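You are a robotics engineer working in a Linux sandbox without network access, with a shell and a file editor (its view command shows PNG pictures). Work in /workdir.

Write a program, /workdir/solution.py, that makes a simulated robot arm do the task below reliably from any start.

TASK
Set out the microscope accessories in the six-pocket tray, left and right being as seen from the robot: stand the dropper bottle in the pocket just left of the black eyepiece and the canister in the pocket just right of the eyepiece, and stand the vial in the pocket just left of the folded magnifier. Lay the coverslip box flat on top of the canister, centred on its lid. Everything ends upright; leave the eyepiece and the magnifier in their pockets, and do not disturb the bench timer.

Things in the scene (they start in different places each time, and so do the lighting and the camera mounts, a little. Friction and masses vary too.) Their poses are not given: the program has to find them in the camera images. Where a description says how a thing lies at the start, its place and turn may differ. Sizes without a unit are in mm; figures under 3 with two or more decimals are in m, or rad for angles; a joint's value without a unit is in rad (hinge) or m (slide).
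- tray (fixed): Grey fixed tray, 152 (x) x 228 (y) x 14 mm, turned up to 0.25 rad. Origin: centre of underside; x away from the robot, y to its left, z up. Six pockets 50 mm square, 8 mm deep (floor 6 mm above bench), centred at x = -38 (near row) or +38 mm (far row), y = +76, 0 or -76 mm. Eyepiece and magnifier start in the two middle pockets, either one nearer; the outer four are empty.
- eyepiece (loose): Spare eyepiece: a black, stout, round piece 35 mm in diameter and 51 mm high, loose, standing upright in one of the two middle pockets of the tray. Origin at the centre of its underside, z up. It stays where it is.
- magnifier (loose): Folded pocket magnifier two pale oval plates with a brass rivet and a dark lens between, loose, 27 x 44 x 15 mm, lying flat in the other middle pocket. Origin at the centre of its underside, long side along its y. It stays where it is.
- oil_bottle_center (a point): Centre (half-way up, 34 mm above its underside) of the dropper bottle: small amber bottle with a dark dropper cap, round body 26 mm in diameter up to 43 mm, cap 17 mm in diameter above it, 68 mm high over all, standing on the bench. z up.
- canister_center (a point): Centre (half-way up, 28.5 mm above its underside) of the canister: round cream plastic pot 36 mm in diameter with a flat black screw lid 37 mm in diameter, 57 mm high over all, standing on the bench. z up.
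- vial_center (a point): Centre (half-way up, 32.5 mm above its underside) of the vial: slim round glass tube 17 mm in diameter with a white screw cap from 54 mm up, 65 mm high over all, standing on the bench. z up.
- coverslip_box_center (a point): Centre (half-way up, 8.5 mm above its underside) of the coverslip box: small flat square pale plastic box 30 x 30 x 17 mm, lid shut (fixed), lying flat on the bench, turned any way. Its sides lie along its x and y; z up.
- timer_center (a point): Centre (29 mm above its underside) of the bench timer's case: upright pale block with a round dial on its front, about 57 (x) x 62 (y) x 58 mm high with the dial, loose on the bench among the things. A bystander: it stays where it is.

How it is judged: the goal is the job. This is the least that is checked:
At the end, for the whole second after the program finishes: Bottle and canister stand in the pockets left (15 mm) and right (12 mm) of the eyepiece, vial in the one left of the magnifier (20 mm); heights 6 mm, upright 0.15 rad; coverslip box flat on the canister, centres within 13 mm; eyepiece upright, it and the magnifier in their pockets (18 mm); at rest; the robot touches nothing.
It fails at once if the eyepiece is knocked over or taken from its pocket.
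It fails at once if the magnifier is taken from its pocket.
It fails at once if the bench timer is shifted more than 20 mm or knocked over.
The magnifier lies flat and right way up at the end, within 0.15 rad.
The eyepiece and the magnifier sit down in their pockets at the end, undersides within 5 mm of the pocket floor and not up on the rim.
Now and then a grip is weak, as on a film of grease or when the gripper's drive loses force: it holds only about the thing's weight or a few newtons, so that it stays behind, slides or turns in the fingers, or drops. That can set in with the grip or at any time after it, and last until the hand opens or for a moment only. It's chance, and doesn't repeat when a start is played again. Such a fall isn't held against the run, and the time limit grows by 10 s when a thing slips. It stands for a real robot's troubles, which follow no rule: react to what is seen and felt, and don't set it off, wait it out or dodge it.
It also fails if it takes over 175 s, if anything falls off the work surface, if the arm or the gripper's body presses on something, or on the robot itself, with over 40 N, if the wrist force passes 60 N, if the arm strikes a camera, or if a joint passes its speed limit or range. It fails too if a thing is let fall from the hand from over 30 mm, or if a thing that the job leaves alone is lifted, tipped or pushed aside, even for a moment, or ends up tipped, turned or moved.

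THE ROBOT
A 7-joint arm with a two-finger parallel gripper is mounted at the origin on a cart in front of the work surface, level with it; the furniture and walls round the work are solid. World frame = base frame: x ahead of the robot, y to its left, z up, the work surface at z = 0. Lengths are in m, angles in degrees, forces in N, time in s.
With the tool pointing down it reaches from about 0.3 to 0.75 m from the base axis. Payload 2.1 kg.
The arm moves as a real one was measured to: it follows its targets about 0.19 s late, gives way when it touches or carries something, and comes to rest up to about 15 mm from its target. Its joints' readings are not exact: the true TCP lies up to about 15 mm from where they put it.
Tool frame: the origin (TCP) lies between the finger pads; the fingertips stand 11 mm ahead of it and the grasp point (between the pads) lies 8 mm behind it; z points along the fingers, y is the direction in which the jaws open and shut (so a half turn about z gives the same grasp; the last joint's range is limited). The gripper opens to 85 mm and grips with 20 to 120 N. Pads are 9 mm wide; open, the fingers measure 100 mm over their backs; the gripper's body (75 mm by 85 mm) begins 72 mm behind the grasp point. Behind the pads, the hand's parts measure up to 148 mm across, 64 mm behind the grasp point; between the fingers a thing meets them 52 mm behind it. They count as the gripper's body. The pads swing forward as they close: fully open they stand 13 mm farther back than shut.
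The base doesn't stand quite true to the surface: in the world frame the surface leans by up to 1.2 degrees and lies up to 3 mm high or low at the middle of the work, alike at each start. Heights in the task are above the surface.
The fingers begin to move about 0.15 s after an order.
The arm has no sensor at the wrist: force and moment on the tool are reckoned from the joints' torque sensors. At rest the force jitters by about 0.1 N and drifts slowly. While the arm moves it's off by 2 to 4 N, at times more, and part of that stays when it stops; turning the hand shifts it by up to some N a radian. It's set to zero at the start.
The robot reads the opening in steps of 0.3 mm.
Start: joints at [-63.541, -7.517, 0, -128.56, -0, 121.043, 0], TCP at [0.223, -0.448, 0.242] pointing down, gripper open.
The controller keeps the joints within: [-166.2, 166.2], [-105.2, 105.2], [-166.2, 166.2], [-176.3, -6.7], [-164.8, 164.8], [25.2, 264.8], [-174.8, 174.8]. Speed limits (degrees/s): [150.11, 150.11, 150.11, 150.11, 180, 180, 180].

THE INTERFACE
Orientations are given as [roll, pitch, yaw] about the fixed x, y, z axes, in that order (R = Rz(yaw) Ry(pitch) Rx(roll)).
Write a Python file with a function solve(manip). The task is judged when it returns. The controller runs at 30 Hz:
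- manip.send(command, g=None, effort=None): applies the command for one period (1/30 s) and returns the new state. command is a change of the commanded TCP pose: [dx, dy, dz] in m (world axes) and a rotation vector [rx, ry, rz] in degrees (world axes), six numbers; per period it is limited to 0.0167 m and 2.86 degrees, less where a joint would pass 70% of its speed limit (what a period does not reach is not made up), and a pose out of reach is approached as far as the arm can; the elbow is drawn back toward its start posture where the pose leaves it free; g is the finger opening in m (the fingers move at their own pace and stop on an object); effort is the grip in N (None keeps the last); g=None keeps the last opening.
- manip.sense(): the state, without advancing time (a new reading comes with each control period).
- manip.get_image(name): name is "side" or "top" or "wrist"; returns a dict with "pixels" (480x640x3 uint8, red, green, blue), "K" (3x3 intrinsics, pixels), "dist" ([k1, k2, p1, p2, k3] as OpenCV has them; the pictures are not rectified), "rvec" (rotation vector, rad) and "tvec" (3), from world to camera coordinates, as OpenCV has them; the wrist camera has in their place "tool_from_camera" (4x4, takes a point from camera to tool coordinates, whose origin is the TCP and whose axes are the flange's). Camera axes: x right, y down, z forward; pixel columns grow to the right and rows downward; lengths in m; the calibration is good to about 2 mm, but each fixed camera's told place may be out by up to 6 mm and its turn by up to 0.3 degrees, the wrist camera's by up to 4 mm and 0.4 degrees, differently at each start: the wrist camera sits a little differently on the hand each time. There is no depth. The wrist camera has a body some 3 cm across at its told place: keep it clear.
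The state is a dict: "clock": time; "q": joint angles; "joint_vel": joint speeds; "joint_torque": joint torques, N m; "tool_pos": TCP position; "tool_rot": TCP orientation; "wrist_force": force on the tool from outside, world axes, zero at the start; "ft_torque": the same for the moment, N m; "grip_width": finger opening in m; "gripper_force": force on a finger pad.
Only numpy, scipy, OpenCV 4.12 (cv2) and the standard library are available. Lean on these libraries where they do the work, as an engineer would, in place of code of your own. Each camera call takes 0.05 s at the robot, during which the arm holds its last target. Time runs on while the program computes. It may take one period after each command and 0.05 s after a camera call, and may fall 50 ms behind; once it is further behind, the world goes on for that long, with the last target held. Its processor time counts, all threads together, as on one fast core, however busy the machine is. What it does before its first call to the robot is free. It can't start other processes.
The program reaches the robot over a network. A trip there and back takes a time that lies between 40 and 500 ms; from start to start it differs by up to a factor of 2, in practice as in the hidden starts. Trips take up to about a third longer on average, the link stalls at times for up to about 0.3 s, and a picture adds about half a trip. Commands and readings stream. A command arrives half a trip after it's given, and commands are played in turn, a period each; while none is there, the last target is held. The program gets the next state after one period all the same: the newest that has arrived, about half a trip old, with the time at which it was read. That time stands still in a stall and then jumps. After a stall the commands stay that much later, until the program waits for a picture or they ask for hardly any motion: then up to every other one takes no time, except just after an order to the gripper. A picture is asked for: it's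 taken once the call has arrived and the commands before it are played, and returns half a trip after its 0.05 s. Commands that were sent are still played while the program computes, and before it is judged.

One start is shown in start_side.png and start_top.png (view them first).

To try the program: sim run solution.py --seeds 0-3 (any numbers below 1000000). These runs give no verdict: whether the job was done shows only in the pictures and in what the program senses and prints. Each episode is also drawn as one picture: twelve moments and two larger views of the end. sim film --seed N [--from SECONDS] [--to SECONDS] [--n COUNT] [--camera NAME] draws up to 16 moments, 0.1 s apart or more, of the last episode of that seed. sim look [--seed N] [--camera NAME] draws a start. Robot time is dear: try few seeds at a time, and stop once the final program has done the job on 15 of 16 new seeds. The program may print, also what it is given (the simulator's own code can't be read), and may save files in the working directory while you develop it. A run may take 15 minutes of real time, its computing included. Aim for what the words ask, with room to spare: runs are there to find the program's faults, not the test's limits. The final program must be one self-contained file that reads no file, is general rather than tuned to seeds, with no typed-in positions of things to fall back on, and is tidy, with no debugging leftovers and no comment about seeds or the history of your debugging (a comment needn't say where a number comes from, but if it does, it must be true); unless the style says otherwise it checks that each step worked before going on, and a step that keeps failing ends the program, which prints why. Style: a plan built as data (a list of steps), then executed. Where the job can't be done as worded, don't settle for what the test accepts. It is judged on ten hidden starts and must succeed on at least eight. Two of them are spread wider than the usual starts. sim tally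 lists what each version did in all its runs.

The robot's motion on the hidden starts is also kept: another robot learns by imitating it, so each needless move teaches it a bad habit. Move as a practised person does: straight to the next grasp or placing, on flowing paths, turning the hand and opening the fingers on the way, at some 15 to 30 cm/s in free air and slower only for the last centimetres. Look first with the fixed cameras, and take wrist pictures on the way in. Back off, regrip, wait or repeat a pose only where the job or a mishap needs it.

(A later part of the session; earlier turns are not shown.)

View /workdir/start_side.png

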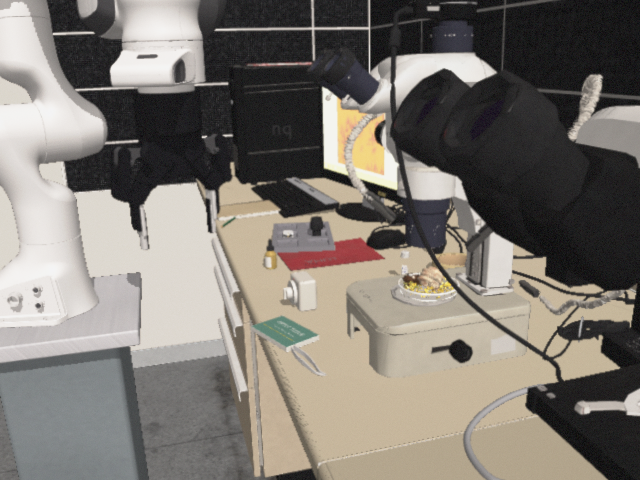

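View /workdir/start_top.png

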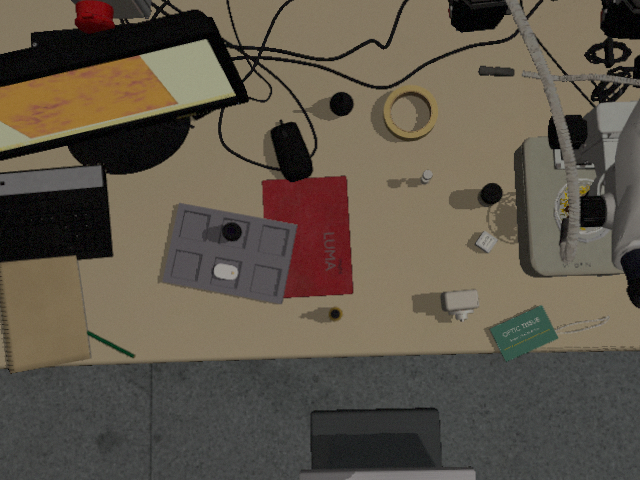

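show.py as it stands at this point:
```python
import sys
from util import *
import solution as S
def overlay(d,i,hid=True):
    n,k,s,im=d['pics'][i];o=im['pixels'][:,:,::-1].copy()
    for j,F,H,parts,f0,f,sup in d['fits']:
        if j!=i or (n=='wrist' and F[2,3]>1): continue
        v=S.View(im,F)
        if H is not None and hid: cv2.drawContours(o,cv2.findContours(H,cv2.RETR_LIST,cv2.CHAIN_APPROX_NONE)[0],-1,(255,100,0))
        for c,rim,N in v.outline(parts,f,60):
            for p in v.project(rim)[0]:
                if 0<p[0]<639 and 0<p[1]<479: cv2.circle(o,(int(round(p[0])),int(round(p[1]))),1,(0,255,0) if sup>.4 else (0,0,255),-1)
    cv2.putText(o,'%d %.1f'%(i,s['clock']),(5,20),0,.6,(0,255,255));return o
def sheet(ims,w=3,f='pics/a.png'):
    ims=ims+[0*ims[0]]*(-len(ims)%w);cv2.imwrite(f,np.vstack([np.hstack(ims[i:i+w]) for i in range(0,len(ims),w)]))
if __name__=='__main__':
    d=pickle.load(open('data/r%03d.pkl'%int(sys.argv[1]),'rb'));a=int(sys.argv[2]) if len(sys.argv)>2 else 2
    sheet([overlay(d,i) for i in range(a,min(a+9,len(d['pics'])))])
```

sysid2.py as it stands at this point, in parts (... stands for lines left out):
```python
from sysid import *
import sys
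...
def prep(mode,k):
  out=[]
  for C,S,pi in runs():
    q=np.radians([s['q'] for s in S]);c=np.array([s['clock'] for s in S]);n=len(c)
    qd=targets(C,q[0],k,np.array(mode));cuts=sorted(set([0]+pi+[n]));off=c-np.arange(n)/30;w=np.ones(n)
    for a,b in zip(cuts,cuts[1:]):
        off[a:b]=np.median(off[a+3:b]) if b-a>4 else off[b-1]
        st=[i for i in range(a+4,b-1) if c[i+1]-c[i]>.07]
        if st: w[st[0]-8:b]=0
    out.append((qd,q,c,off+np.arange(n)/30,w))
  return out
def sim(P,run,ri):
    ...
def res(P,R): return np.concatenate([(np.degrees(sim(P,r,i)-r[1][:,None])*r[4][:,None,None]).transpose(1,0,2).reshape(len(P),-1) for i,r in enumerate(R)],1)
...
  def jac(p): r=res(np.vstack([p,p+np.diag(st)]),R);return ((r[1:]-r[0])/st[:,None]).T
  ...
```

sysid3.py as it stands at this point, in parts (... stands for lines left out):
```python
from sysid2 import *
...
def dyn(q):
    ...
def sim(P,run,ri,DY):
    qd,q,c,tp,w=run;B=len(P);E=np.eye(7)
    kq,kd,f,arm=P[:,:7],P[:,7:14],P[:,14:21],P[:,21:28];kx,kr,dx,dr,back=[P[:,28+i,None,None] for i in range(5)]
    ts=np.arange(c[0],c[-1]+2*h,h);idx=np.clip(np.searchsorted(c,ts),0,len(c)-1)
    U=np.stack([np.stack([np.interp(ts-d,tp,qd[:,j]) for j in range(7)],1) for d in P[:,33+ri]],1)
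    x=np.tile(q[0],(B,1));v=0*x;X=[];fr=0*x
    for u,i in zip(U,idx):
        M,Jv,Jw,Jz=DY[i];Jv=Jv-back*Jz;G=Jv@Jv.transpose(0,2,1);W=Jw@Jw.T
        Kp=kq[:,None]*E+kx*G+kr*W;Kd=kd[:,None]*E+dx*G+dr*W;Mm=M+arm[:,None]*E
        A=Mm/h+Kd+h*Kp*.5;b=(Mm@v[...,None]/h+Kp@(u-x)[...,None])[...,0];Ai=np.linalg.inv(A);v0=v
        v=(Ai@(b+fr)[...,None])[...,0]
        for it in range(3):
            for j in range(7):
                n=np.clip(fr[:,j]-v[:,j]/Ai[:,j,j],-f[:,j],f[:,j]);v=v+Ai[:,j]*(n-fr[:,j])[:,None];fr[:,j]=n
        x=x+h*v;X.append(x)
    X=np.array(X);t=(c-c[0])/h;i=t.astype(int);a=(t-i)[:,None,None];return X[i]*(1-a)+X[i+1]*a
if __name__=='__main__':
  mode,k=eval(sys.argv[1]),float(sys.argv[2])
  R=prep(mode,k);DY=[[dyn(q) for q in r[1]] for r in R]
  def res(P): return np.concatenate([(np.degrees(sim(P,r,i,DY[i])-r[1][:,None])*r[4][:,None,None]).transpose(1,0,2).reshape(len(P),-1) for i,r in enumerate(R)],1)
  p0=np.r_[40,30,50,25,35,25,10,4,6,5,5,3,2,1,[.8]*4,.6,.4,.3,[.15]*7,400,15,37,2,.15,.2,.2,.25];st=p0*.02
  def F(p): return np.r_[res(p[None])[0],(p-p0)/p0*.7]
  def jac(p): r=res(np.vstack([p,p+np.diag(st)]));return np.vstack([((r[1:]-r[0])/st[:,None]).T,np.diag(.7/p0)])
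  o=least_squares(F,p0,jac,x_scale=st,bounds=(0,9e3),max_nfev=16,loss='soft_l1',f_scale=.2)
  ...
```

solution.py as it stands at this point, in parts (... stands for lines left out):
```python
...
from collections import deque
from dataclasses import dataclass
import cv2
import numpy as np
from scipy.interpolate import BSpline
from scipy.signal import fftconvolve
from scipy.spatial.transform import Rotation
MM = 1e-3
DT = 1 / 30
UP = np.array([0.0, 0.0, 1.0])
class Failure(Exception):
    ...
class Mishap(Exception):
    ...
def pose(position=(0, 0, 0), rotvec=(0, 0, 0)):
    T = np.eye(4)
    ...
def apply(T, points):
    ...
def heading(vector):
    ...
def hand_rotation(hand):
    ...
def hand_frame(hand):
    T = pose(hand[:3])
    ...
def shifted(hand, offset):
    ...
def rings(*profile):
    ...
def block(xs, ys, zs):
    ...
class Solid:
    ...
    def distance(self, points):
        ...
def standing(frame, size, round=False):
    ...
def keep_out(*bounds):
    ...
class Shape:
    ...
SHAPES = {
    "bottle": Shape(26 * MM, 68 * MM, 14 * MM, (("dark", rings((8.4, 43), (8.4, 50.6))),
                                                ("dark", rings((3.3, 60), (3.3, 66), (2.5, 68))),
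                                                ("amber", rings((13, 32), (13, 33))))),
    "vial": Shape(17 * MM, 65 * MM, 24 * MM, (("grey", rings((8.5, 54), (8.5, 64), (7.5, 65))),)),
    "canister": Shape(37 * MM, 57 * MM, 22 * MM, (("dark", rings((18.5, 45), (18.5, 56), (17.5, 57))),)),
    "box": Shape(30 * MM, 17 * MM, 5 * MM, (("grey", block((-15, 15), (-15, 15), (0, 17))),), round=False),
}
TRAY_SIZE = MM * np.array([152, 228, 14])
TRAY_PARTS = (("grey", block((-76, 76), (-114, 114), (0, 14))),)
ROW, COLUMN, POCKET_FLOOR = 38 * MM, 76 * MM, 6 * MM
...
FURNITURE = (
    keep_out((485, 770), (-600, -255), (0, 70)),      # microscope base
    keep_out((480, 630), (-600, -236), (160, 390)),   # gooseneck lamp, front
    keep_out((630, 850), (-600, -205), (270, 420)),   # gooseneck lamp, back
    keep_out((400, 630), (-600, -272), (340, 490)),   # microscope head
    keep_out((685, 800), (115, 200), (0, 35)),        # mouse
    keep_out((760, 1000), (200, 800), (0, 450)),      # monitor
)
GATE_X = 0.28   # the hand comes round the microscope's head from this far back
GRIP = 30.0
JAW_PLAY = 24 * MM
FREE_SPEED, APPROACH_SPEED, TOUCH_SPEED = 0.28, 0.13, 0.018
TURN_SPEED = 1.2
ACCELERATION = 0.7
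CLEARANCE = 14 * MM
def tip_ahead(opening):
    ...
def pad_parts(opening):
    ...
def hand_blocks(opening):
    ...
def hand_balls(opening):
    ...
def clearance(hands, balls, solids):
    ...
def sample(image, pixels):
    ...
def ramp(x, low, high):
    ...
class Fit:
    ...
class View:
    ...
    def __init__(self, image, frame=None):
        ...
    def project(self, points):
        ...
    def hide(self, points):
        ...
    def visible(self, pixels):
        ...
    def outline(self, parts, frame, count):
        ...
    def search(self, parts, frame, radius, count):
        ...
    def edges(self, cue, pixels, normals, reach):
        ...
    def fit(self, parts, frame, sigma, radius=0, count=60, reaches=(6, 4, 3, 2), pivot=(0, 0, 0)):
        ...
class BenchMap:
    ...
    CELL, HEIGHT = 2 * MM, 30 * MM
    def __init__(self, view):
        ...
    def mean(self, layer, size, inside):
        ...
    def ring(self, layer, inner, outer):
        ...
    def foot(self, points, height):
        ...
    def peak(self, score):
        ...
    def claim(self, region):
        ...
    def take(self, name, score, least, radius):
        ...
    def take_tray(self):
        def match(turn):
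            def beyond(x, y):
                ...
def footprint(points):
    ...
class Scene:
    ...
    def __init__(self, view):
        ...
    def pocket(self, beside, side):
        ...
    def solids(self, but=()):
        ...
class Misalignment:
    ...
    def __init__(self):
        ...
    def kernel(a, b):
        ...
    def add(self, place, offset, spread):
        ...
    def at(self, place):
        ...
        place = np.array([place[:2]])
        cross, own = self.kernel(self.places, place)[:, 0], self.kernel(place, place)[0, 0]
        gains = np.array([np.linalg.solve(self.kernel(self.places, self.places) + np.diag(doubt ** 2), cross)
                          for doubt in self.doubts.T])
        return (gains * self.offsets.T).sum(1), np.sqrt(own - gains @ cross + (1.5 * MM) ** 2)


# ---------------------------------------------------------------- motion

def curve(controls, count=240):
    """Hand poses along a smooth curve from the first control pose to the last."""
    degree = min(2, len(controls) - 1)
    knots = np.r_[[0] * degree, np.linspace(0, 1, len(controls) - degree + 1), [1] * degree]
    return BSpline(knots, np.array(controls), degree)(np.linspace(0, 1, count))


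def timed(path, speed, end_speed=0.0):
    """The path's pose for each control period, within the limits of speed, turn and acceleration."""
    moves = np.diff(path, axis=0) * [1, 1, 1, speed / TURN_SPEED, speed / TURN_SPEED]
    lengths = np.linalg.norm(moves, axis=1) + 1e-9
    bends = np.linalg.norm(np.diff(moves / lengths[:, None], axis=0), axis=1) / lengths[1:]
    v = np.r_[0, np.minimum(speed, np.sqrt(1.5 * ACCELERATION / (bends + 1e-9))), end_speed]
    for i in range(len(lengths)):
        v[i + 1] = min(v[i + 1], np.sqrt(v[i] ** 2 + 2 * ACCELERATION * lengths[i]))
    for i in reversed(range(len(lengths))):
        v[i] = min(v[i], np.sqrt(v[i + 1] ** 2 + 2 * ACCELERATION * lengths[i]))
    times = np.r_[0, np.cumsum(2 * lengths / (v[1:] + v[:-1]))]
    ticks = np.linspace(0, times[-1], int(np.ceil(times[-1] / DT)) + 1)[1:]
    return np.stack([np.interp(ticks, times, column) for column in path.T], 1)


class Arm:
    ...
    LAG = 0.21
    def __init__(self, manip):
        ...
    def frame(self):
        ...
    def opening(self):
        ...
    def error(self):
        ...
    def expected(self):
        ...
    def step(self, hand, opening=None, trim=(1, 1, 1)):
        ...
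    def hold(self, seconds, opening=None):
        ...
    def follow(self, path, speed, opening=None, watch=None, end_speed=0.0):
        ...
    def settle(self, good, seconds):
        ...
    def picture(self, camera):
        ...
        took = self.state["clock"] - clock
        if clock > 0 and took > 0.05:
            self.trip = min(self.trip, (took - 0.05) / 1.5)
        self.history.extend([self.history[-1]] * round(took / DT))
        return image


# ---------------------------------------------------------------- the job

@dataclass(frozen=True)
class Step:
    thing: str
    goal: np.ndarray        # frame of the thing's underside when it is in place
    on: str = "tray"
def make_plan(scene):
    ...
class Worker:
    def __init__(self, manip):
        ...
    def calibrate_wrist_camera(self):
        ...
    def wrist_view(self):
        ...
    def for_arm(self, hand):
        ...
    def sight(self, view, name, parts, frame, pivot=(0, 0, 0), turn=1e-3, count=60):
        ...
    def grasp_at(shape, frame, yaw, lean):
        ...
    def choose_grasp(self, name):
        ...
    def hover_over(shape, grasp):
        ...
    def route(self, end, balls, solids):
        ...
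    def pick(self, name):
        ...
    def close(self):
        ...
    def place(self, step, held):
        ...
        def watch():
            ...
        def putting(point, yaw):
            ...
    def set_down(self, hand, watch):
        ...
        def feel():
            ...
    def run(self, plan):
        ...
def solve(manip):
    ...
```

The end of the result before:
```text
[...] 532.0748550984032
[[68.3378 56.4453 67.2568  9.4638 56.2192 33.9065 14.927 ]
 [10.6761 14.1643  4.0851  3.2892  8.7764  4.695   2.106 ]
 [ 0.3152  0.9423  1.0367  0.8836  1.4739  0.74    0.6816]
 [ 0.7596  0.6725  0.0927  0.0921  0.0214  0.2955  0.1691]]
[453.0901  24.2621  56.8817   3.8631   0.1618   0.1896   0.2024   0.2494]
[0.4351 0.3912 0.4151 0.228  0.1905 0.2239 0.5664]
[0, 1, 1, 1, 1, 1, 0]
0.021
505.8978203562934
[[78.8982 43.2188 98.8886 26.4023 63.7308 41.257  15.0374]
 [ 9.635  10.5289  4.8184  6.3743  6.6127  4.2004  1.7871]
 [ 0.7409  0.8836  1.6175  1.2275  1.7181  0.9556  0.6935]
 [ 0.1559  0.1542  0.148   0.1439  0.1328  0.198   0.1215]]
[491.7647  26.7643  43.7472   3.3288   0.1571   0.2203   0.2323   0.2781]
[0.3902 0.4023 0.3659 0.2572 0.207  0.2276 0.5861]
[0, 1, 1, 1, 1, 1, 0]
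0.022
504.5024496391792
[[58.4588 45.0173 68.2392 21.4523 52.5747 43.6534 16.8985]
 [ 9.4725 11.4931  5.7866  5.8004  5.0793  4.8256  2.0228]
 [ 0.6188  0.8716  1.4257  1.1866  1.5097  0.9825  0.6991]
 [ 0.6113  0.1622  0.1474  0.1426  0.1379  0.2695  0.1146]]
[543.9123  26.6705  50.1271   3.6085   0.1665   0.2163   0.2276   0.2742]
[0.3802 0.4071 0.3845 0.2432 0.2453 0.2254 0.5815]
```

```bash
cd /workdir; cat >> util.py <<'E'
def plot(rows,f='pics/a.png',W=1800,H=190):
    ims=[]
    for title,t,Y,lim in rows:
        im=np.full((H,W,3),255,'u1');t=np.asarray(t);x=(t-t[0])/(t[-1]-t[0])*(W-1)
        for s in range(int(t[0])+1,int(t[-1])+1): xx=int((s-t[0])/(t[-1]-t[0])*(W-1));cv2.line(im,(xx,0),(xx,H),(230,230,230));cv2.putText(im,str(s),(xx,H-3),0,.35,(0,0,0))
        cv2.line(im,(0,H//2),(W,H//2),(180,180,180));cv2.line(im,(0,0),(W,0),(0,0,0))
        for y,c in zip(np.asarray(Y).reshape(len(t),-1).T,[(0,0,255),(0,160,0),(255,0,0),(0,180,200),(200,0,200),(200,180,0),(0,0,0)]):
            cv2.polylines(im,[np.c_[x,np.clip(H/2-y/lim*H/2,0,H)].astype(np.int32)],False,c,1,cv2.LINE_AA)
        cv2.putText(im,'%s +-%g'%(title,lim),(3,14),0,.5,(0,0,0));ims.append(im)
    cv2.imwrite(f,np.vstack(ims))
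E
python3 - <<'E'
from sysid3 import *
R=prep([0,1,1,1,1,1,0],.021);p=np.load('data/p_0.021.npy');rows=[]
for i,r in enumerate(R):
    x=sim(p[None],r,i,[dyn(q) for q in r[1]])[:,0]
    rows.append(('joints',r[2],np.degrees(x-r[1])*r[4][:,None],2))
    rows.append(('xyz',r[2],np.array([kin(a)[0][:3,3]-kin(b)[0][:3,3] for a,b in zip(x,r[1])])*1e3*r[4][:,None],10))
plot(rows)
E
```

View /workdir/pics/a.png

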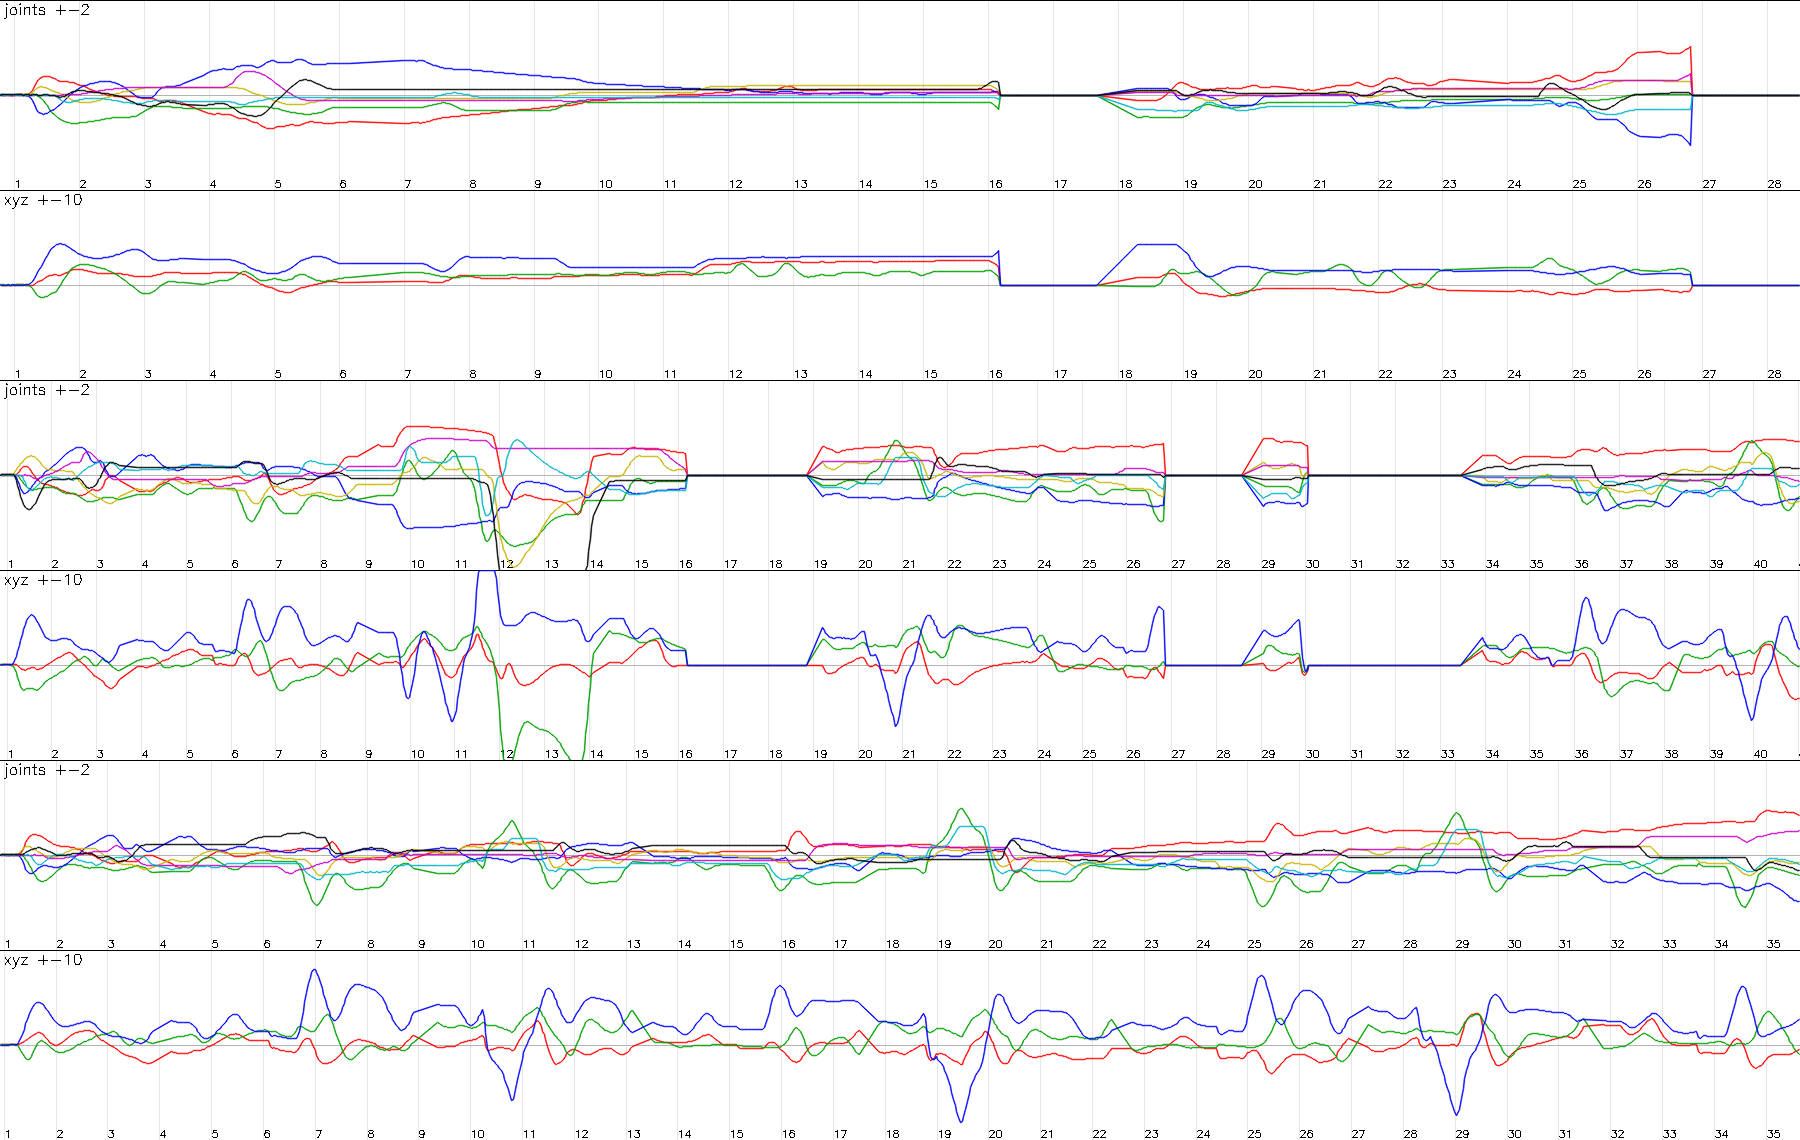

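```bash
cd /workdir; python3 - <<'E'
s=open('sysid2.py').read()
s=s.replace("targets(C,q[0],k","targets(C,Q0,k")
s=s.replace("    out.append((qd","""    g=np.array([x['gripper_force'] for x in S]);rel=np.flatnonzero((g[:-1]>10)&(g[1:]<=10));gr=np.flatnonzero((g[:-1]<=10)&(g[1:]>10))
    for i in rel: w[i-22:i+12]=0
    for i in gr: w[i:i+20]*=.3
    if len(out)==1: w[(c>11)&(c<14.3)]=0
    out.append((qd""")
open('sysid2.py','w').write(s)
s=open('sysid3.py').read()
s=s.replace("[...,None])[...,0];Ai","[...,None])[...,0]+P[:,36:43];Ai").replace(".2,.2,.25];st=p0*.02",".2,.2,.25,[1e-3]*7];sc=np.r_[p0[:36],[.5]*7];st=sc*.02").replace("(p-p0)/p0*.7","(p-p0)/sc*.7").replace(".7/p0",".7/sc").replace("bounds=(0,9e3)","bounds=(np.r_[[0]*36,[-9]*7],9e3)").replace(":-36",":-43")
open('sysid3.py','w').write(s)
E
export OMP_NUM_THREADS=1; rm s.*.txt; for k in .02 .021 .022; do python3 sysid3.py [0,1,1,1,1,1,0] $k > s$k.txt & done; python3 sysid3.py [0,0,1,0,1,0,0] .0235; wait; cat s.*.txt
python3 - <<'E'
from sysid3 import *
R=prep([0,1,1,1,1,1,0],.021);p=np.load('data/p_0.021.npy');rows=[]
for i,r in enumerate(R):
    x=sim(p[None],r,i,[dyn(q) for q in r[1]])[:,0]
    rows.append(('joints',r[2],np.degrees(x-r[1])*r[4][:,None],2))
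    rows.append(('xyz',r[2],np.array([kin(a)[0][:3,3]-kin(b)[0][:3,3] for a,b in zip(x,r[1])])*1e3*r[4][:,None],10))
plot(rows)
E
```

View /workdir/pics/a.png

```text
[0, 0, 1, 0, 1, 0, 0]
0.0235
200.31058757262198
[[ 68.8731  48.9307 103.3261  23.5672  60.097   34.364   17.3166]
 [ 10.3234  11.4728   9.443    6.0234   7.4141   3.8985   2.2753]
 [  0.7191   1.4338   1.3059   0.9935   1.4745   0.848    0.6903]
 [  0.3315   0.567    0.1811   0.1113   0.1223   0.151    0.0985]]
[446.4148  25.2964  41.1122   3.5254   0.1726   0.2094   0.2183   0.2682  -0.4485   1.6052   0.1719  -0.714   -0.0509  -0.1006  -0.0117]
[0.3548 0.1106 0.406  0.0951 0.1939 0.0786 0.1501]
[0, 1, 1, 1, 1, 1, 0]
0.02
331.0426345942075
[[ 95.7784  49.8654 101.025   28.8957  38.9843  47.7858  21.2641]
 [  7.3156  10.9348   4.9715   6.4688   4.4567   4.3618   1.8654]
 [  0.79     1.4667   0.8079   1.3165   1.1108   1.1023   0.9624]
 [  0.1501   0.1493   0.1497   0.1474   0.1475   0.1481   0.1436]]
[549.0768  23.5118  38.7019   2.6005   0.1827   0.2383   0.2467   0.295    0.0082   1.2869   0.2938  -0.2535   0.0292   0.1759  -0.0774]
[0.3674 0.1288 0.3901 0.155  0.2176 0.1023 0.2332]
[0, 1, 1, 1, 1, 1, 0]
0.021
258.2492365211691
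[[61.1595 48.3892 84.2799 28.1548 59.1145 45.0143 18.4548]
 [ 5.0313 10.7703  5.0065  6.36    5.9409  4.0187  1.7403]
 [ 0.7819  1.4508  0.8057  1.3042  1.5063  1.0632  0.9   ]
 [ 0.1499  0.1493  0.1498  0.1479  0.1482  0.1481  0.1439]]
[564.3842  24.438   38.3582   2.4131   0.1915   0.2405   0.2476   0.2969  -0.0669   1.2834   0.3915  -0.2459  -0.0102   0.1591  -0.042 ]
[0.2954 0.1315 0.3092 0.1558 0.1632 0.1058 0.2177]
[0, 1, 1, 1, 1, 1, 0]
0.022
146.42637213237367
[[70.014  51.3877 73.9173 23.5412 52.4108 35.7993 15.8002]
 [ 9.6787 11.9346  7.361   6.0069  6.5665  4.1395  2.0909]
 [ 0.6545  1.4699  1.098   1.0169  1.3646  0.8814  0.6987]
 [ 0.3748  0.6239  0.144   0.1264  0.1032  0.1759  0.0996]]
[453.4346  26.433   44.5125   3.6885   0.1707   0.2083   0.2175   0.2665  -0.4711   1.6636   0.2468  -0.7462  -0.078   -0.0909  -0.0168]
[0.2299 0.1131 0.2347 0.0958 0.1328 0.0836 0.0902]
```

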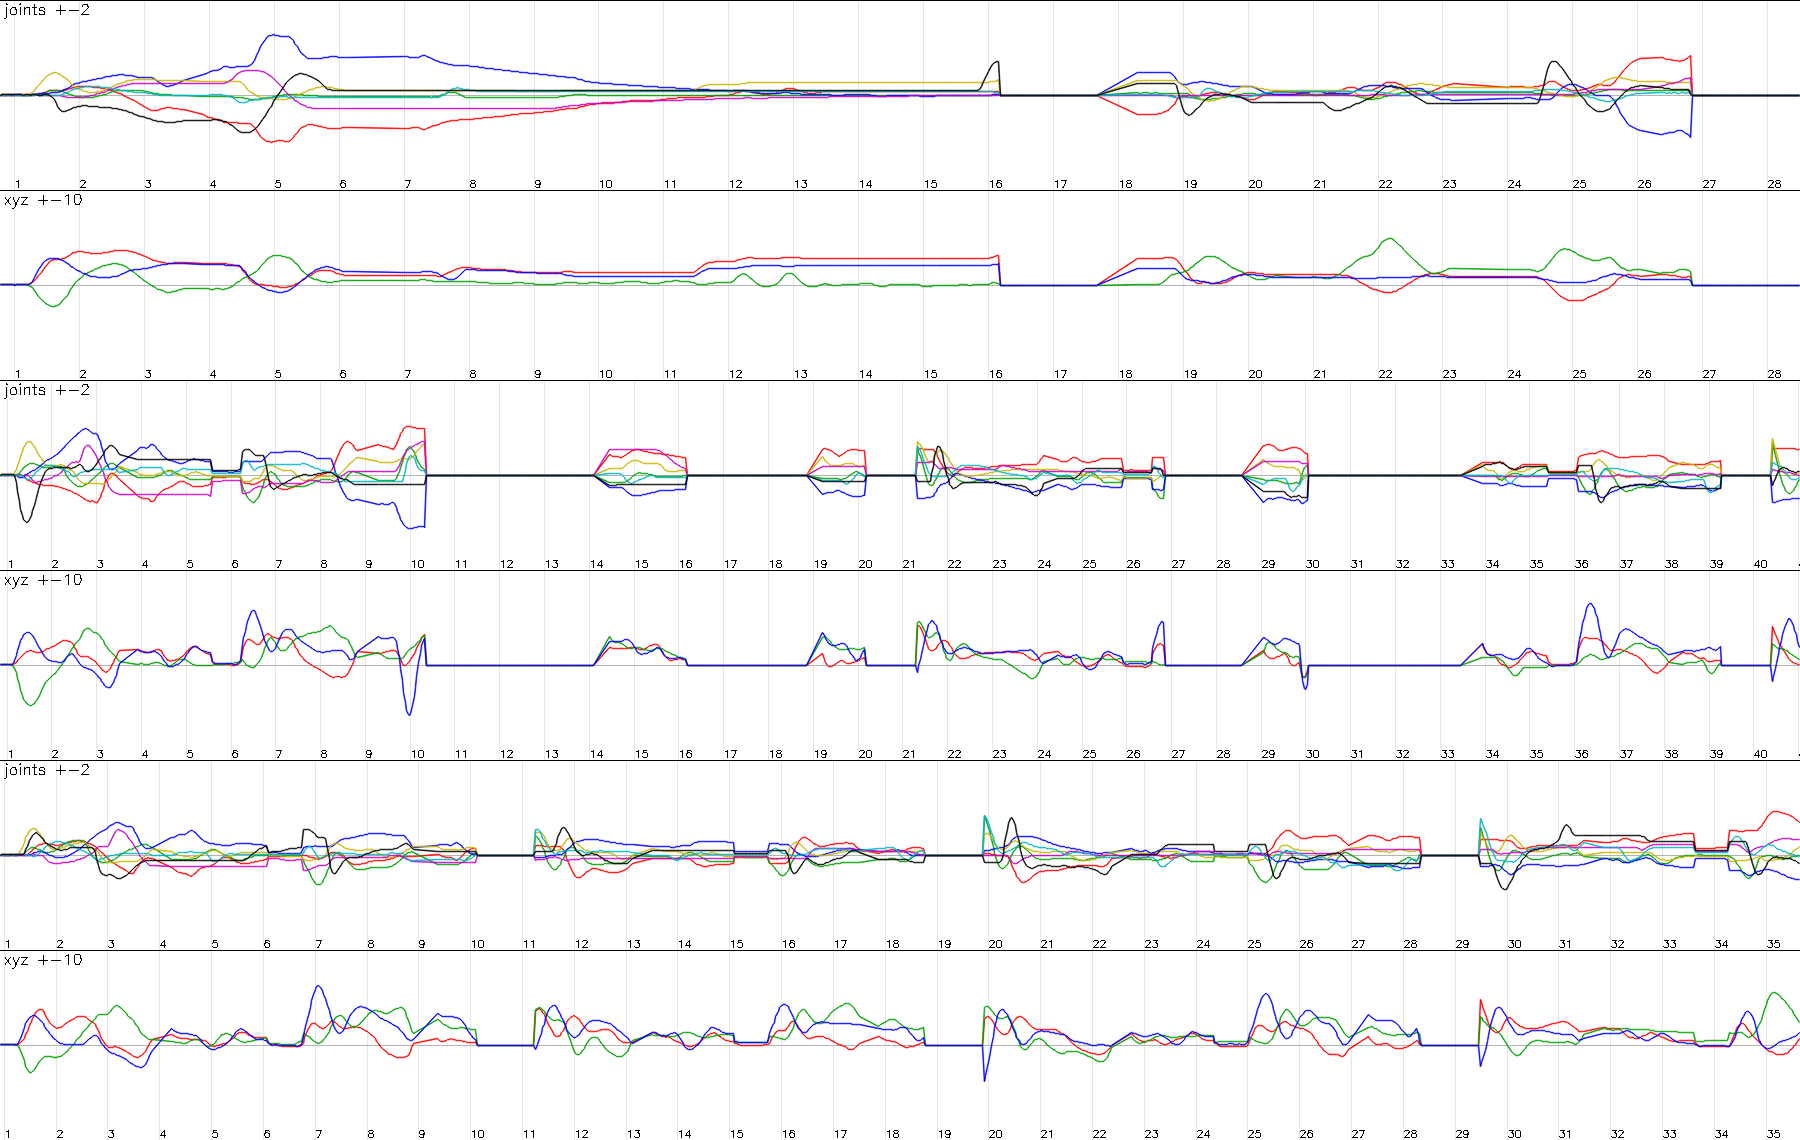

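```bash
cd /workdir; python3 - <<'E'
s=open('sysid3.py').read()
s=s.replace("h=1/60","h=1/30").replace("Mm=M+arm[:,None]*E","Mm=P[:,36,None,None]*G+arm[:,None]*E").replace("+P[:,36:43];Ai","-P[:,37,None]*Jv[...,2];Ai").replace("h*Kp*.5","h*Kp")
s=s.replace("Jv=Jv-back*Jz","Jv=Jv-.18*Jz+0*back")
s=s.replace(s[s.index("  p0=np.r_"):s.index("  def F(p)")],"  p0=np.r_[70,51,74,24,52,36,16,9.7,12,7.4,6,6.5,4.1,2.1,.65,1.47,1.1,1,1.36,.88,.7,.6,.9,.3,.3,.12,.2,.1,450,26,44,3.7,.18,.19,.2,.25,4,3];sc=p0;st=sc*.02\n")
s=s.replace("bounds=(np.r_[[0]*36,[-9]*7],9e3)","bounds=(0,9e3)").replace(":-43",":-38").replace("data/p_","data/t_").replace("max_nfev=16","max_nfev=25")
open('sysid4.py','w').write(s)
E
export OMP_NUM_THREADS=1; rm s.*.txt; for k in .022 .0225 .023 .024; do python3 sysid4.py [0,1,1,1,1,1,0] $k > s$k.txt & done;  wait; cat s.*.txt
```

```text
[0, 1, 1, 1, 1, 1, 0]
0.022
223.02594618616055
[[66.7957  6.071  41.7695 28.5522 52.5186 37.3932 13.8151]
 [ 9.1902  4.4708  3.6061  6.521   5.3437  3.3202  1.5411]
 [ 0.6389  1.2595  1.0235  1.0483  1.3363  0.9639  0.672 ]
 [ 0.9999  0.5819  0.      0.0775  0.      0.3137  0.0776]]
[728.1367  25.831   66.4094   3.2102   0.18     0.2161   0.2256   0.2748   8.243    4.1526]
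[0.3217 0.1371 0.3076 0.1396 0.1606 0.0828 0.0889]
[0, 1, 1, 1, 1, 1, 0]
0.0225
236.52607847042242
[[64.9481  6.4087 33.2068 29.7976 53.8649 39.7089 14.5159]
 [ 9.6256  4.7497  3.4157  6.7628  5.1719  3.5212  1.6103]
 [ 0.6102  1.3125  1.0359  1.1054  1.3888  1.0203  0.7008]
 [ 1.0393  0.623   0.      0.0723  0.0368  0.3322  0.0818]]
[762.9498  27.2422  68.3625   3.3759   0.18     0.2172   0.2265   0.2757   8.4417   4.37  ]
[0.3383 0.138  0.3239 0.1401 0.1776 0.0834 0.0867]
[0, 1, 1, 1, 1, 1, 0]
0.023
257.72290135724404
[[71.8433  7.1092 39.9038 36.7873 61.841  49.3231 17.4026]
 [11.7647  5.8609  4.6695  8.2804  5.5415  4.3905  1.9048]
 [ 0.7198  1.6232  1.3331  1.3768  1.641   1.257   0.8353]
 [ 1.2236  0.7684  0.      0.0915  0.1325  0.4095  0.0996]]
[955.9303  33.0678  85.4181   4.1461   0.18     0.2174   0.2268   0.2758  10.5135   5.4429]
[0.3627 0.1402 0.3496 0.1394 0.1988 0.0836 0.0903]
[0, 1, 1, 1, 1, 1, 0]
0.024
314.9186028240482
[[73.1799  8.086  33.5123 44.8839 56.9122 61.1654 18.7959]
 [13.2068  6.9358  6.6727 10.1408  4.4933  5.6258  2.0534]
 [ 0.9191  1.9865  1.3299  1.7098  1.6344  1.5218  0.9135]
 [ 1.4229  1.0683  0.      0.1325  0.2744  0.5373  0.1377]]
[1183.9203   38.7428  110.3872    5.0385    0.18      0.2156    0.2247    0.2735   12.2456    6.7461]
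[0.4245 0.142  0.4152 0.14   0.2404 0.083  0.1103]
```

```bash
cd /workdir; cat > arm_part.py <<'E'
# ---------------------------------------------------------------- the arm

# Modified Denavit-Hartenberg links (a, d, alpha); the last one ends at the TCP.
LINKS = [pose([a, 0, 0], [np.radians(alpha), 0, 0]) @ pose(d * UP) for a, d, alpha in (
    (0, 0.333, 0), (0, 0, -90), (0, 0.316, 90), (0.0825, 0, 90), (-0.0825, 0.384, -90), (0, 0, 90), (0.088, 0.2874, 90))]
POSTURE = np.radians([-63.541, -7.517, 0, -128.56, 0, 121.043, 0])
POSTURE_PULL = 0.022 * np.array([0, 1, 1, 1, 1, 1, 0])
JOINT_RANGE = np.radians([[-166, -105, -166, -176, -164, 25, -174], [166, 105, 166, -7, 164, 264, 174]])
JOINT_STEP = 0.62 * np.radians([150] * 4 + [180] * 3) * DT
MOVE_STEP, TURN_STEP = 16 * MM, np.radians(2.8)


def kinematics(q):
    """The TCP's frame and its Jacobian."""
    T, frames = np.eye(4), []
    for link, angle in zip(LINKS, q):
        T = T @ link @ pose(rotvec=angle * UP)
        frames.append(T)
    axes, origins = np.array(frames)[:, :3, 2], np.array(frames)[:, :3, 3]
    return T, np.vstack([np.cross(axes, T[:3, 3] - origins).T, axes.T])


def twist(start, end):
    """The shift and turn, in world axes, from one frame to another."""
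    return np.r_[end[:3, 3] - start[:3, 3], cv2.Rodrigues(end[:3, :3] @ start[:3, :3].T)[0].ravel()]


def moved(frame, by):
    T = pose(frame[:3, 3] + by[:3], by[3:])
    T[:3, :3] = T[:3, :3] @ frame[:3, :3]
    return T


def resolve(J, move, spare):
    """The joint motion nearest to `spare` that gives the TCP's move."""
    return spare + J.T @ np.linalg.solve(J @ J.T + 1e-6 * np.eye(6), move - J @ spare)


def joint_step(q, frame):
    """How the robot's controller moves its joint targets from `q` to reach the frame."""
    T, J = kinematics(q)
    return resolve(J, twist(T, frame), POSTURE_PULL * (POSTURE - q))


class Twin:
    """A model of the arm on its springs, fitted to logged motion; it answers without the network's delay."""
    STIFFNESS = np.diag([67, 6, 42, 28.5, 52.5, 37.4, 13.8]), np.diag([730] * 3 + [26] * 3)
    DAMPING = np.diag([9.2, 4.5, 3.6, 6.5, 5.3, 3.3, 1.54]), np.diag([66] * 3 + [3.2] * 3)
    INERTIA = np.diag([1, 0.58, 0.05, 0.08, 0.05, 0.31, 0.08]), np.diag([8.2] * 3 + [0] * 3)
    FRICTION = np.array([0.64, 1.26, 1.02, 1.05, 1.34, 0.96, 0.67])
    SAG, FLANGE = 4.1, 0.18

    def __init__(self, q):
        self.q, self.target = q.copy(), q.copy()
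        self.speed, self.friction = np.zeros(7), np.zeros(7)
        self.linearise()

    def linearise(self):
        """Each of the arm's properties is a sum of one at the joints and one at the flange."""
        self.frame, self.J = kinematics(self.q)
        J = self.J.copy()
        J[:3] += np.cross(self.FLANGE * self.frame[:3, 2], J[3:].T).T
        self.spring, damper, mass = (joints + J.T @ flange @ J
                                     for joints, flange in (self.STIFFNESS, self.DAMPING, self.INERTIA))
        self.resistance = mass / DT + damper + DT * self.spring
        self.drive = mass @ self.speed / DT - self.SAG * J[2]

    def command_for(self, velocity):
        """The target frame that makes the TCP take up the velocity in the next period."""
        speed = resolve(self.J, velocity, self.speed)
        torque = self.resistance @ speed - self.drive + self.FRICTION * np.tanh(speed / 0.02)
        return moved(self.frame, self.J @ np.linalg.solve(self.spring, torque))

    def advance(self):
        yielding = np.linalg.inv(self.resistance)
        speed = yielding @ (self.drive + self.spring @ (self.target - self.q) + self.friction)
        for j in list(range(7)) * 3:
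            friction = min(max(self.friction[j] - speed[j] / yielding[j, j], -self.FRICTION[j]), self.FRICTION[j])
            speed += yielding[j] * (friction - self.friction[j])
            self.friction[j] = friction
        self.q, self.speed = self.q + DT * speed, speed
        self.linearise()


def curve(controls, count=240):
    """Hand poses along a smooth curve from the first control pose to the last."""
    degree = min(2, len(controls) - 1)
    knots = np.r_[[0] * degree, np.linspace(0, 1, len(controls) - degree + 1), [1] * degree]
    return BSpline(knots, np.array(controls), degree)(np.linspace(0, 1, count))


def timed(path, speed):
    """The path's pose for each control period, within the limits of speed, turn and acceleration."""
    moves = np.diff(path, axis=0) * [1, 1, 1, speed / TURN_SPEED, speed / TURN_SPEED]
    lengths = np.linalg.norm(moves, axis=1) + 1e-9
    bends = np.linalg.norm(np.diff(moves / lengths[:, None], axis=0), axis=1) / lengths[1:]
    v = np.r_[0, np.minimum(speed, np.sqrt(1.5 * ACCELERATION / (bends + 1e-9))), 0]
    for i in range(len(lengths)):
        v[i + 1] = min(v[i + 1], np.sqrt(v[i] ** 2 + 2 * ACCELERATION * lengths[i]))
    for i in reversed(range(len(lengths))):
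        v[i] = min(v[i], np.sqrt(v[i + 1] ** 2 + 2 * ACCELERATION * lengths[i]))
    times = np.r_[0, np.cumsum(2 * lengths / (v[1:] + v[:-1]))]
    ticks = np.linspace(0, times[-1], int(np.ceil(times[-1] / DT)) + 1)[1:]
    return np.stack([np.interp(ticks, times, column) for column in path.T], 1)


class Arm:
    """Streams hand poses to the robot.  It steers the twin, and corrects for where the real arm departs from it."""
    SMOOTHING, CATCH_UP, COMMAND_DELAY = 6, 0.15, 0.04

    def __init__(self, manip):
        self.manip = manip
        self.state = manip.sense()
        self.hand = np.r_[self.state["tool_pos"], np.radians(self.state["tool_rot"][2]), 0]
        self.recent = deque([self.hand] * self.SMOOTHING, maxlen=self.SMOOTHING)
        self.twin = Twin(np.radians(self.state["q"]))
        self.sent = self.wanted = self.twin.frame
        self.history = deque([self.twin.frame] * 40, maxlen=40)
        self.departure = np.zeros(6)
        self.trip, self.lateness = 0.25, 0.0

    def frame(self):
        turn = Rotation.from_euler("xyz", self.state["tool_rot"], degrees=True)
        return pose(self.state["tool_pos"], turn.as_rotvec())

    @property
    def opening(self):
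        return self.state["grip_width"]

    @property
    def error(self):
        return np.asarray(self.state["tool_pos"]) - self.hand[:3]

    def step(self, hand, opening=None, correct=(1, 1, 1, 1, 1, 1)):
        """Command one period; along the axes switched off in `correct` the arm is left to give way."""
        self.hand = np.array(hand)
        self.recent.append(self.hand)
        before, self.wanted = self.wanted, hand_frame(np.mean(self.recent, axis=0))
        behind = twist(moved(self.twin.frame, self.departure), before)
        move = twist(self.sent, self.twin.command_for(twist(before, self.wanted) / DT + behind / self.CATCH_UP))
        joints = joint_step(self.twin.target, moved(self.sent, move))
        excess = max(1, np.linalg.norm(move[:3]) / MOVE_STEP, np.linalg.norm(move[3:]) / TURN_STEP,
                     np.max(np.abs(joints) / JOINT_STEP))
        move /= excess
        self.sent = moved(self.sent, move)
        self.twin.target += joints / excess
        self.advance_twin()
        clock = self.state["clock"]
        self.state = self.manip.send(np.r_[move[:3], np.degrees(move[3:])], opening, GRIP)
        if self.state["clock"] > clock:
            self.compare(np.array(correct))

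    def advance_twin(self):
        self.twin.advance()
        self.history.append(self.twin.frame)

    def compare(self, correct):
        """Put the gap between the reading and the twin down to lateness along the path, and the rest to the model."""
        whole, part = divmod((self.trip + self.COMMAND_DELAY + self.lateness) / DT, 1)
        newer, older = self.history[-1 - int(whole)], self.history[-2 - int(whole)]
        velocity = twist(older, newer) / DT
        gap = twist(moved(newer, -part * DT * velocity), self.frame()) - self.departure
        metric = np.array([1, 1, 1, 0.02, 0.02, 0.02])
        pace = velocity @ (metric * velocity)
        early = gap @ (metric * velocity) / (pace + 0.02 ** 2)
        self.lateness = np.clip(self.lateness - 0.5 * early, -0.08, 0.45)
        limit = np.array([MM] * 3 + [0.004] * 3)
        self.departure += np.clip(0.3 / (1 + pace / 0.12 ** 2) * (gap - early * velocity), -limit, limit) * correct
        self.departure = np.clip(self.departure, -25 * limit, 25 * limit)

    def hold(self, seconds, opening=None):
        for _ in range(round(seconds / DT)):
            self.step(self.hand, opening, correct=np.zeros(6))

    def follow(self, path, speed, opening=None, watch=None):
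        for hand in timed(path, speed):
            self.step(hand, opening)
            if watch:
                watch()

    def settle(self, good, seconds):
        """Keep correcting until `good(error)` holds, but for no longer than that."""
        for _ in range(round(seconds / DT)):
            if good(self.error):
                return
            self.step(self.hand)

    def picture(self, camera):
        clock = self.state["clock"]
        image = self.manip.get_image(camera)
        self.state = self.manip.sense()
        took = self.state["clock"] - clock
        if clock > 0 and took > 0.05:
            self.trip = min(self.trip, (took - 0.05) / 1.5)
        self.lateness = 0.0
        for _ in range(round(took / DT)):
            self.advance_twin()
        return image


E
python3 - <<'E'
s=open('solution.py').read()
a=s.index('# ---------------------------------------------------------------- motion');b=s.index('# ---------------------------------------------------------------- the job')
open('solution.py','w').write(s[:a]+open('arm_part.py').read()+s[b:])
E
cat > plant.py <<'E'
from sysid3 import *
import solution as S
class Plant:
    def __init__(s,T=.17,fs=1,seed=0,stall=None):
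        s.p=np.load('data/p_0.022.npy');s.rng=np.random.default_rng(seed);s.p[14:21]*=fs*(1+.1*s.rng.standard_normal(7));s.T=T
        s.q=Q0.copy();s.v=np.zeros(7);s.fr=np.zeros(7);s.qd=Q0.copy();s.G=kin(Q0)[0];s.t=0;s.Q=[];s.H=[(0,s.q,s.v)];s.last=0;s.stall=stall or [];s.w=.08526
        s.run(1);s.log=[]
    def run(s,dur):
        h=1/120;P=s.p
        for _ in range(int(round(dur/h))):
            while s.Q and s.Q[0][0]<=s.t:
                c=s.Q.pop(0)[1];s.G=S.moved(s.G,np.r_[c[:3],np.radians(c[3:])]);s.qd=s.qd+S.joint_step(s.qd,s.G)
            if round(s.t*120)%4==0: s.dy=dyn(s.q)
            M,Jv,Jw,Jz=s.dy;Jv=Jv-P[32]*Jz;G=Jv@Jv.T;W=Jw@Jw.T
            Kp=np.diag(P[:7])+P[28]*G+P[29]*W;Kd=np.diag(P[7:14])+P[30]*G+P[31]*W;M=M+np.diag(P[21:28])
            Ai=np.linalg.inv(M/h+Kd);v=Ai@(M@s.v/h+Kp@(s.qd-s.q)+P[36:43]+s.fr)
            for j in list(range(7))*4:
                n=min(max(s.fr[j]-v[j]/Ai[j,j],-P[14+j]),P[14+j]);v=v+Ai[j]*(n-s.fr[j]);s.fr[j]=n
            s.v=v;s.q=s.q+h*v;s.t+=h;s.H.append((s.t,s.q,s.v))
    def sense(s):
        t=s.t-s.T/2
        for a in s.stall:
            if a<s.t<a+.25: t=a-s.T/2
        t,q,v=s.H[int(t*120)];T=kin(q)[0]
        return dict(clock=t,q=np.degrees(q),joint_vel=np.degrees(v),tool_pos=T[:3,3],tool_rot=Rot.from_matrix(T[:3,:3]).as_euler('xyz',degrees=True),grip_width=s.w,wrist_force=np.zeros(3),gripper_force=0)
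    def send(s,c,g=None,e=None):
        t=s.t+s.T/2+.03
        for a in s.stall:
            if a<s.t<a+.25: t=a+.25+s.T/2
        s.last=max(t,s.last+(1/30 if np.linalg.norm(c[:3])>1e-3 else 1/60));s.Q.append((s.last,np.array(c)));s.run(1/30);return s.sense()
    def get_image(s,n): s.run(max(s.last-s.t-s.T/2-.03,0)+.05+1.5*s.T)
def test(show=False,**k):
    m=Plant(**k);a=S.Arm(m);a.picture('t');a.picture('t');L=[];st=a.step
    def step(*x,**y):
        st(*x,**y);L.append((m.t,a.wanted,a.sent,a.departure.copy(),a.lateness))
    a.step=step;E=[]
    H=lambda x,y,z,w=0,l=0:np.array([x,y,z,np.radians(w),np.radians(l)])
    a.follow(S.curve([a.hand,H(.28,-.1,.2,-20),H(.6,-.08,.1)]),.28)
    for tgt,nx in [(H(.605,-.09,.025),H(.53,.33,.085)),(H(.535,.332,.03),H(.47,-.18,.09,60,14)),(H(.465,-.19,.03,60,14),H(.6,.2,.09,40,14)),(H(.598,.198,.04,40,14),H(.68,0,.07,-30)),(H(.684,.003,.015,-32),None)]:
        a.hold(.3);t=m.t;a.picture('w');e0=np.linalg.norm(kin(m.H[int((t+m.T/2+.02)*120)][1])[0][:3,3]-a.state['tool_pos'])
        up=S.shifted(tgt,[0,0,.7*(a.hand[2]-tgt[2])]);a.follow(S.curve([a.hand,up,(up+tgt)/2,tgt]),.13);t=m.t
        a.settle(lambda e:(abs(e)<[.0012,.0012,.003]).all(),1.5);t=m.t-t;a.hold(.6);E.append(np.r_[a.error*1e3,t,e0*1e3])
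        if nx is not None:
            s=a.hand;f=s.copy();f[2]=.12;l=nx.copy();l[2]=.12;a.follow(S.curve([s,(s+f)/2,f,f+.25*(l-f),f+.75*(l-f),l,nx]),.28)
    E=np.array(E)
    if show:
        t=np.array([l[0] for l in L]);X=[kin(m.H[min(int((x+m.T/2+.04)*120),len(m.H)-1)][1])[0] for x in t]
        e=np.array([S.twist(l[1],x) for l,x in zip(L,X)]);c=np.array([S.twist(l[1],l[2]) for l in L])
        plot([('err',t,e[:,:3]*1e3,10),('rot',t,np.degrees(e[:,3:]),2),('cmd-ref',t,c[:,:3]*1e3,40),('cmdrot',t,np.degrees(c[:,3:]),5),('dep',t,[l[3][:3]*1e3 for l in L],10),('late',t,[l[4] for l in L],.3)]);print(E)
    return np.r_[np.sqrt((E**2).mean(0)),abs(E[:,:3]).max()]
if __name__=='__main__':
    print(test(True))
    for k in [dict(fs=.75,seed=1),dict(fs=1.3,seed=2),dict(T=.3,seed=3),dict(T=.1,seed=4),dict(stall=[3,5.4,8.3,12,15.5],seed=5)]: print(k,test(**k))
E
python3 plant.py
```

View /workdir/pics/a.png

```text
[[-0.7702  0.0983 -0.1089  0.2333  0.1992]
 [-0.5749 -0.2311 -0.5357  0.2333  0.3415]
 [-0.6355  0.4385 -0.8079  0.7     0.4709]
 [-1.4356 -0.2072  1.6977  0.3     0.4454]
 [-0.147   0.1482 -2.0115  0.2     0.2843]]
[0.8259 0.2531 1.2554 0.3818 0.3625 2.0115]
{'fs': 0.75, 'seed': 1} [0.6637 0.2835 1.2824 0.2362 0.65   2.4591]
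{'fs': 1.3, 'seed': 2} [0.9131 0.9772 1.687  0.2565 0.4861 2.3449]
{'T': 0.3, 'seed': 3} [0.7563 0.4415 1.484  0.3685 0.8472 2.1339]
{'T': 0.1, 'seed': 4} [0.6181 0.1962 1.4129 0.2871 0.4021 2.2881]
{'stall': [3, 5.4, 8.3, 12, 15.5], 'seed': 5} [1.0186 0.2674 1.7797 0.3624 0.7719 2.1181]
```

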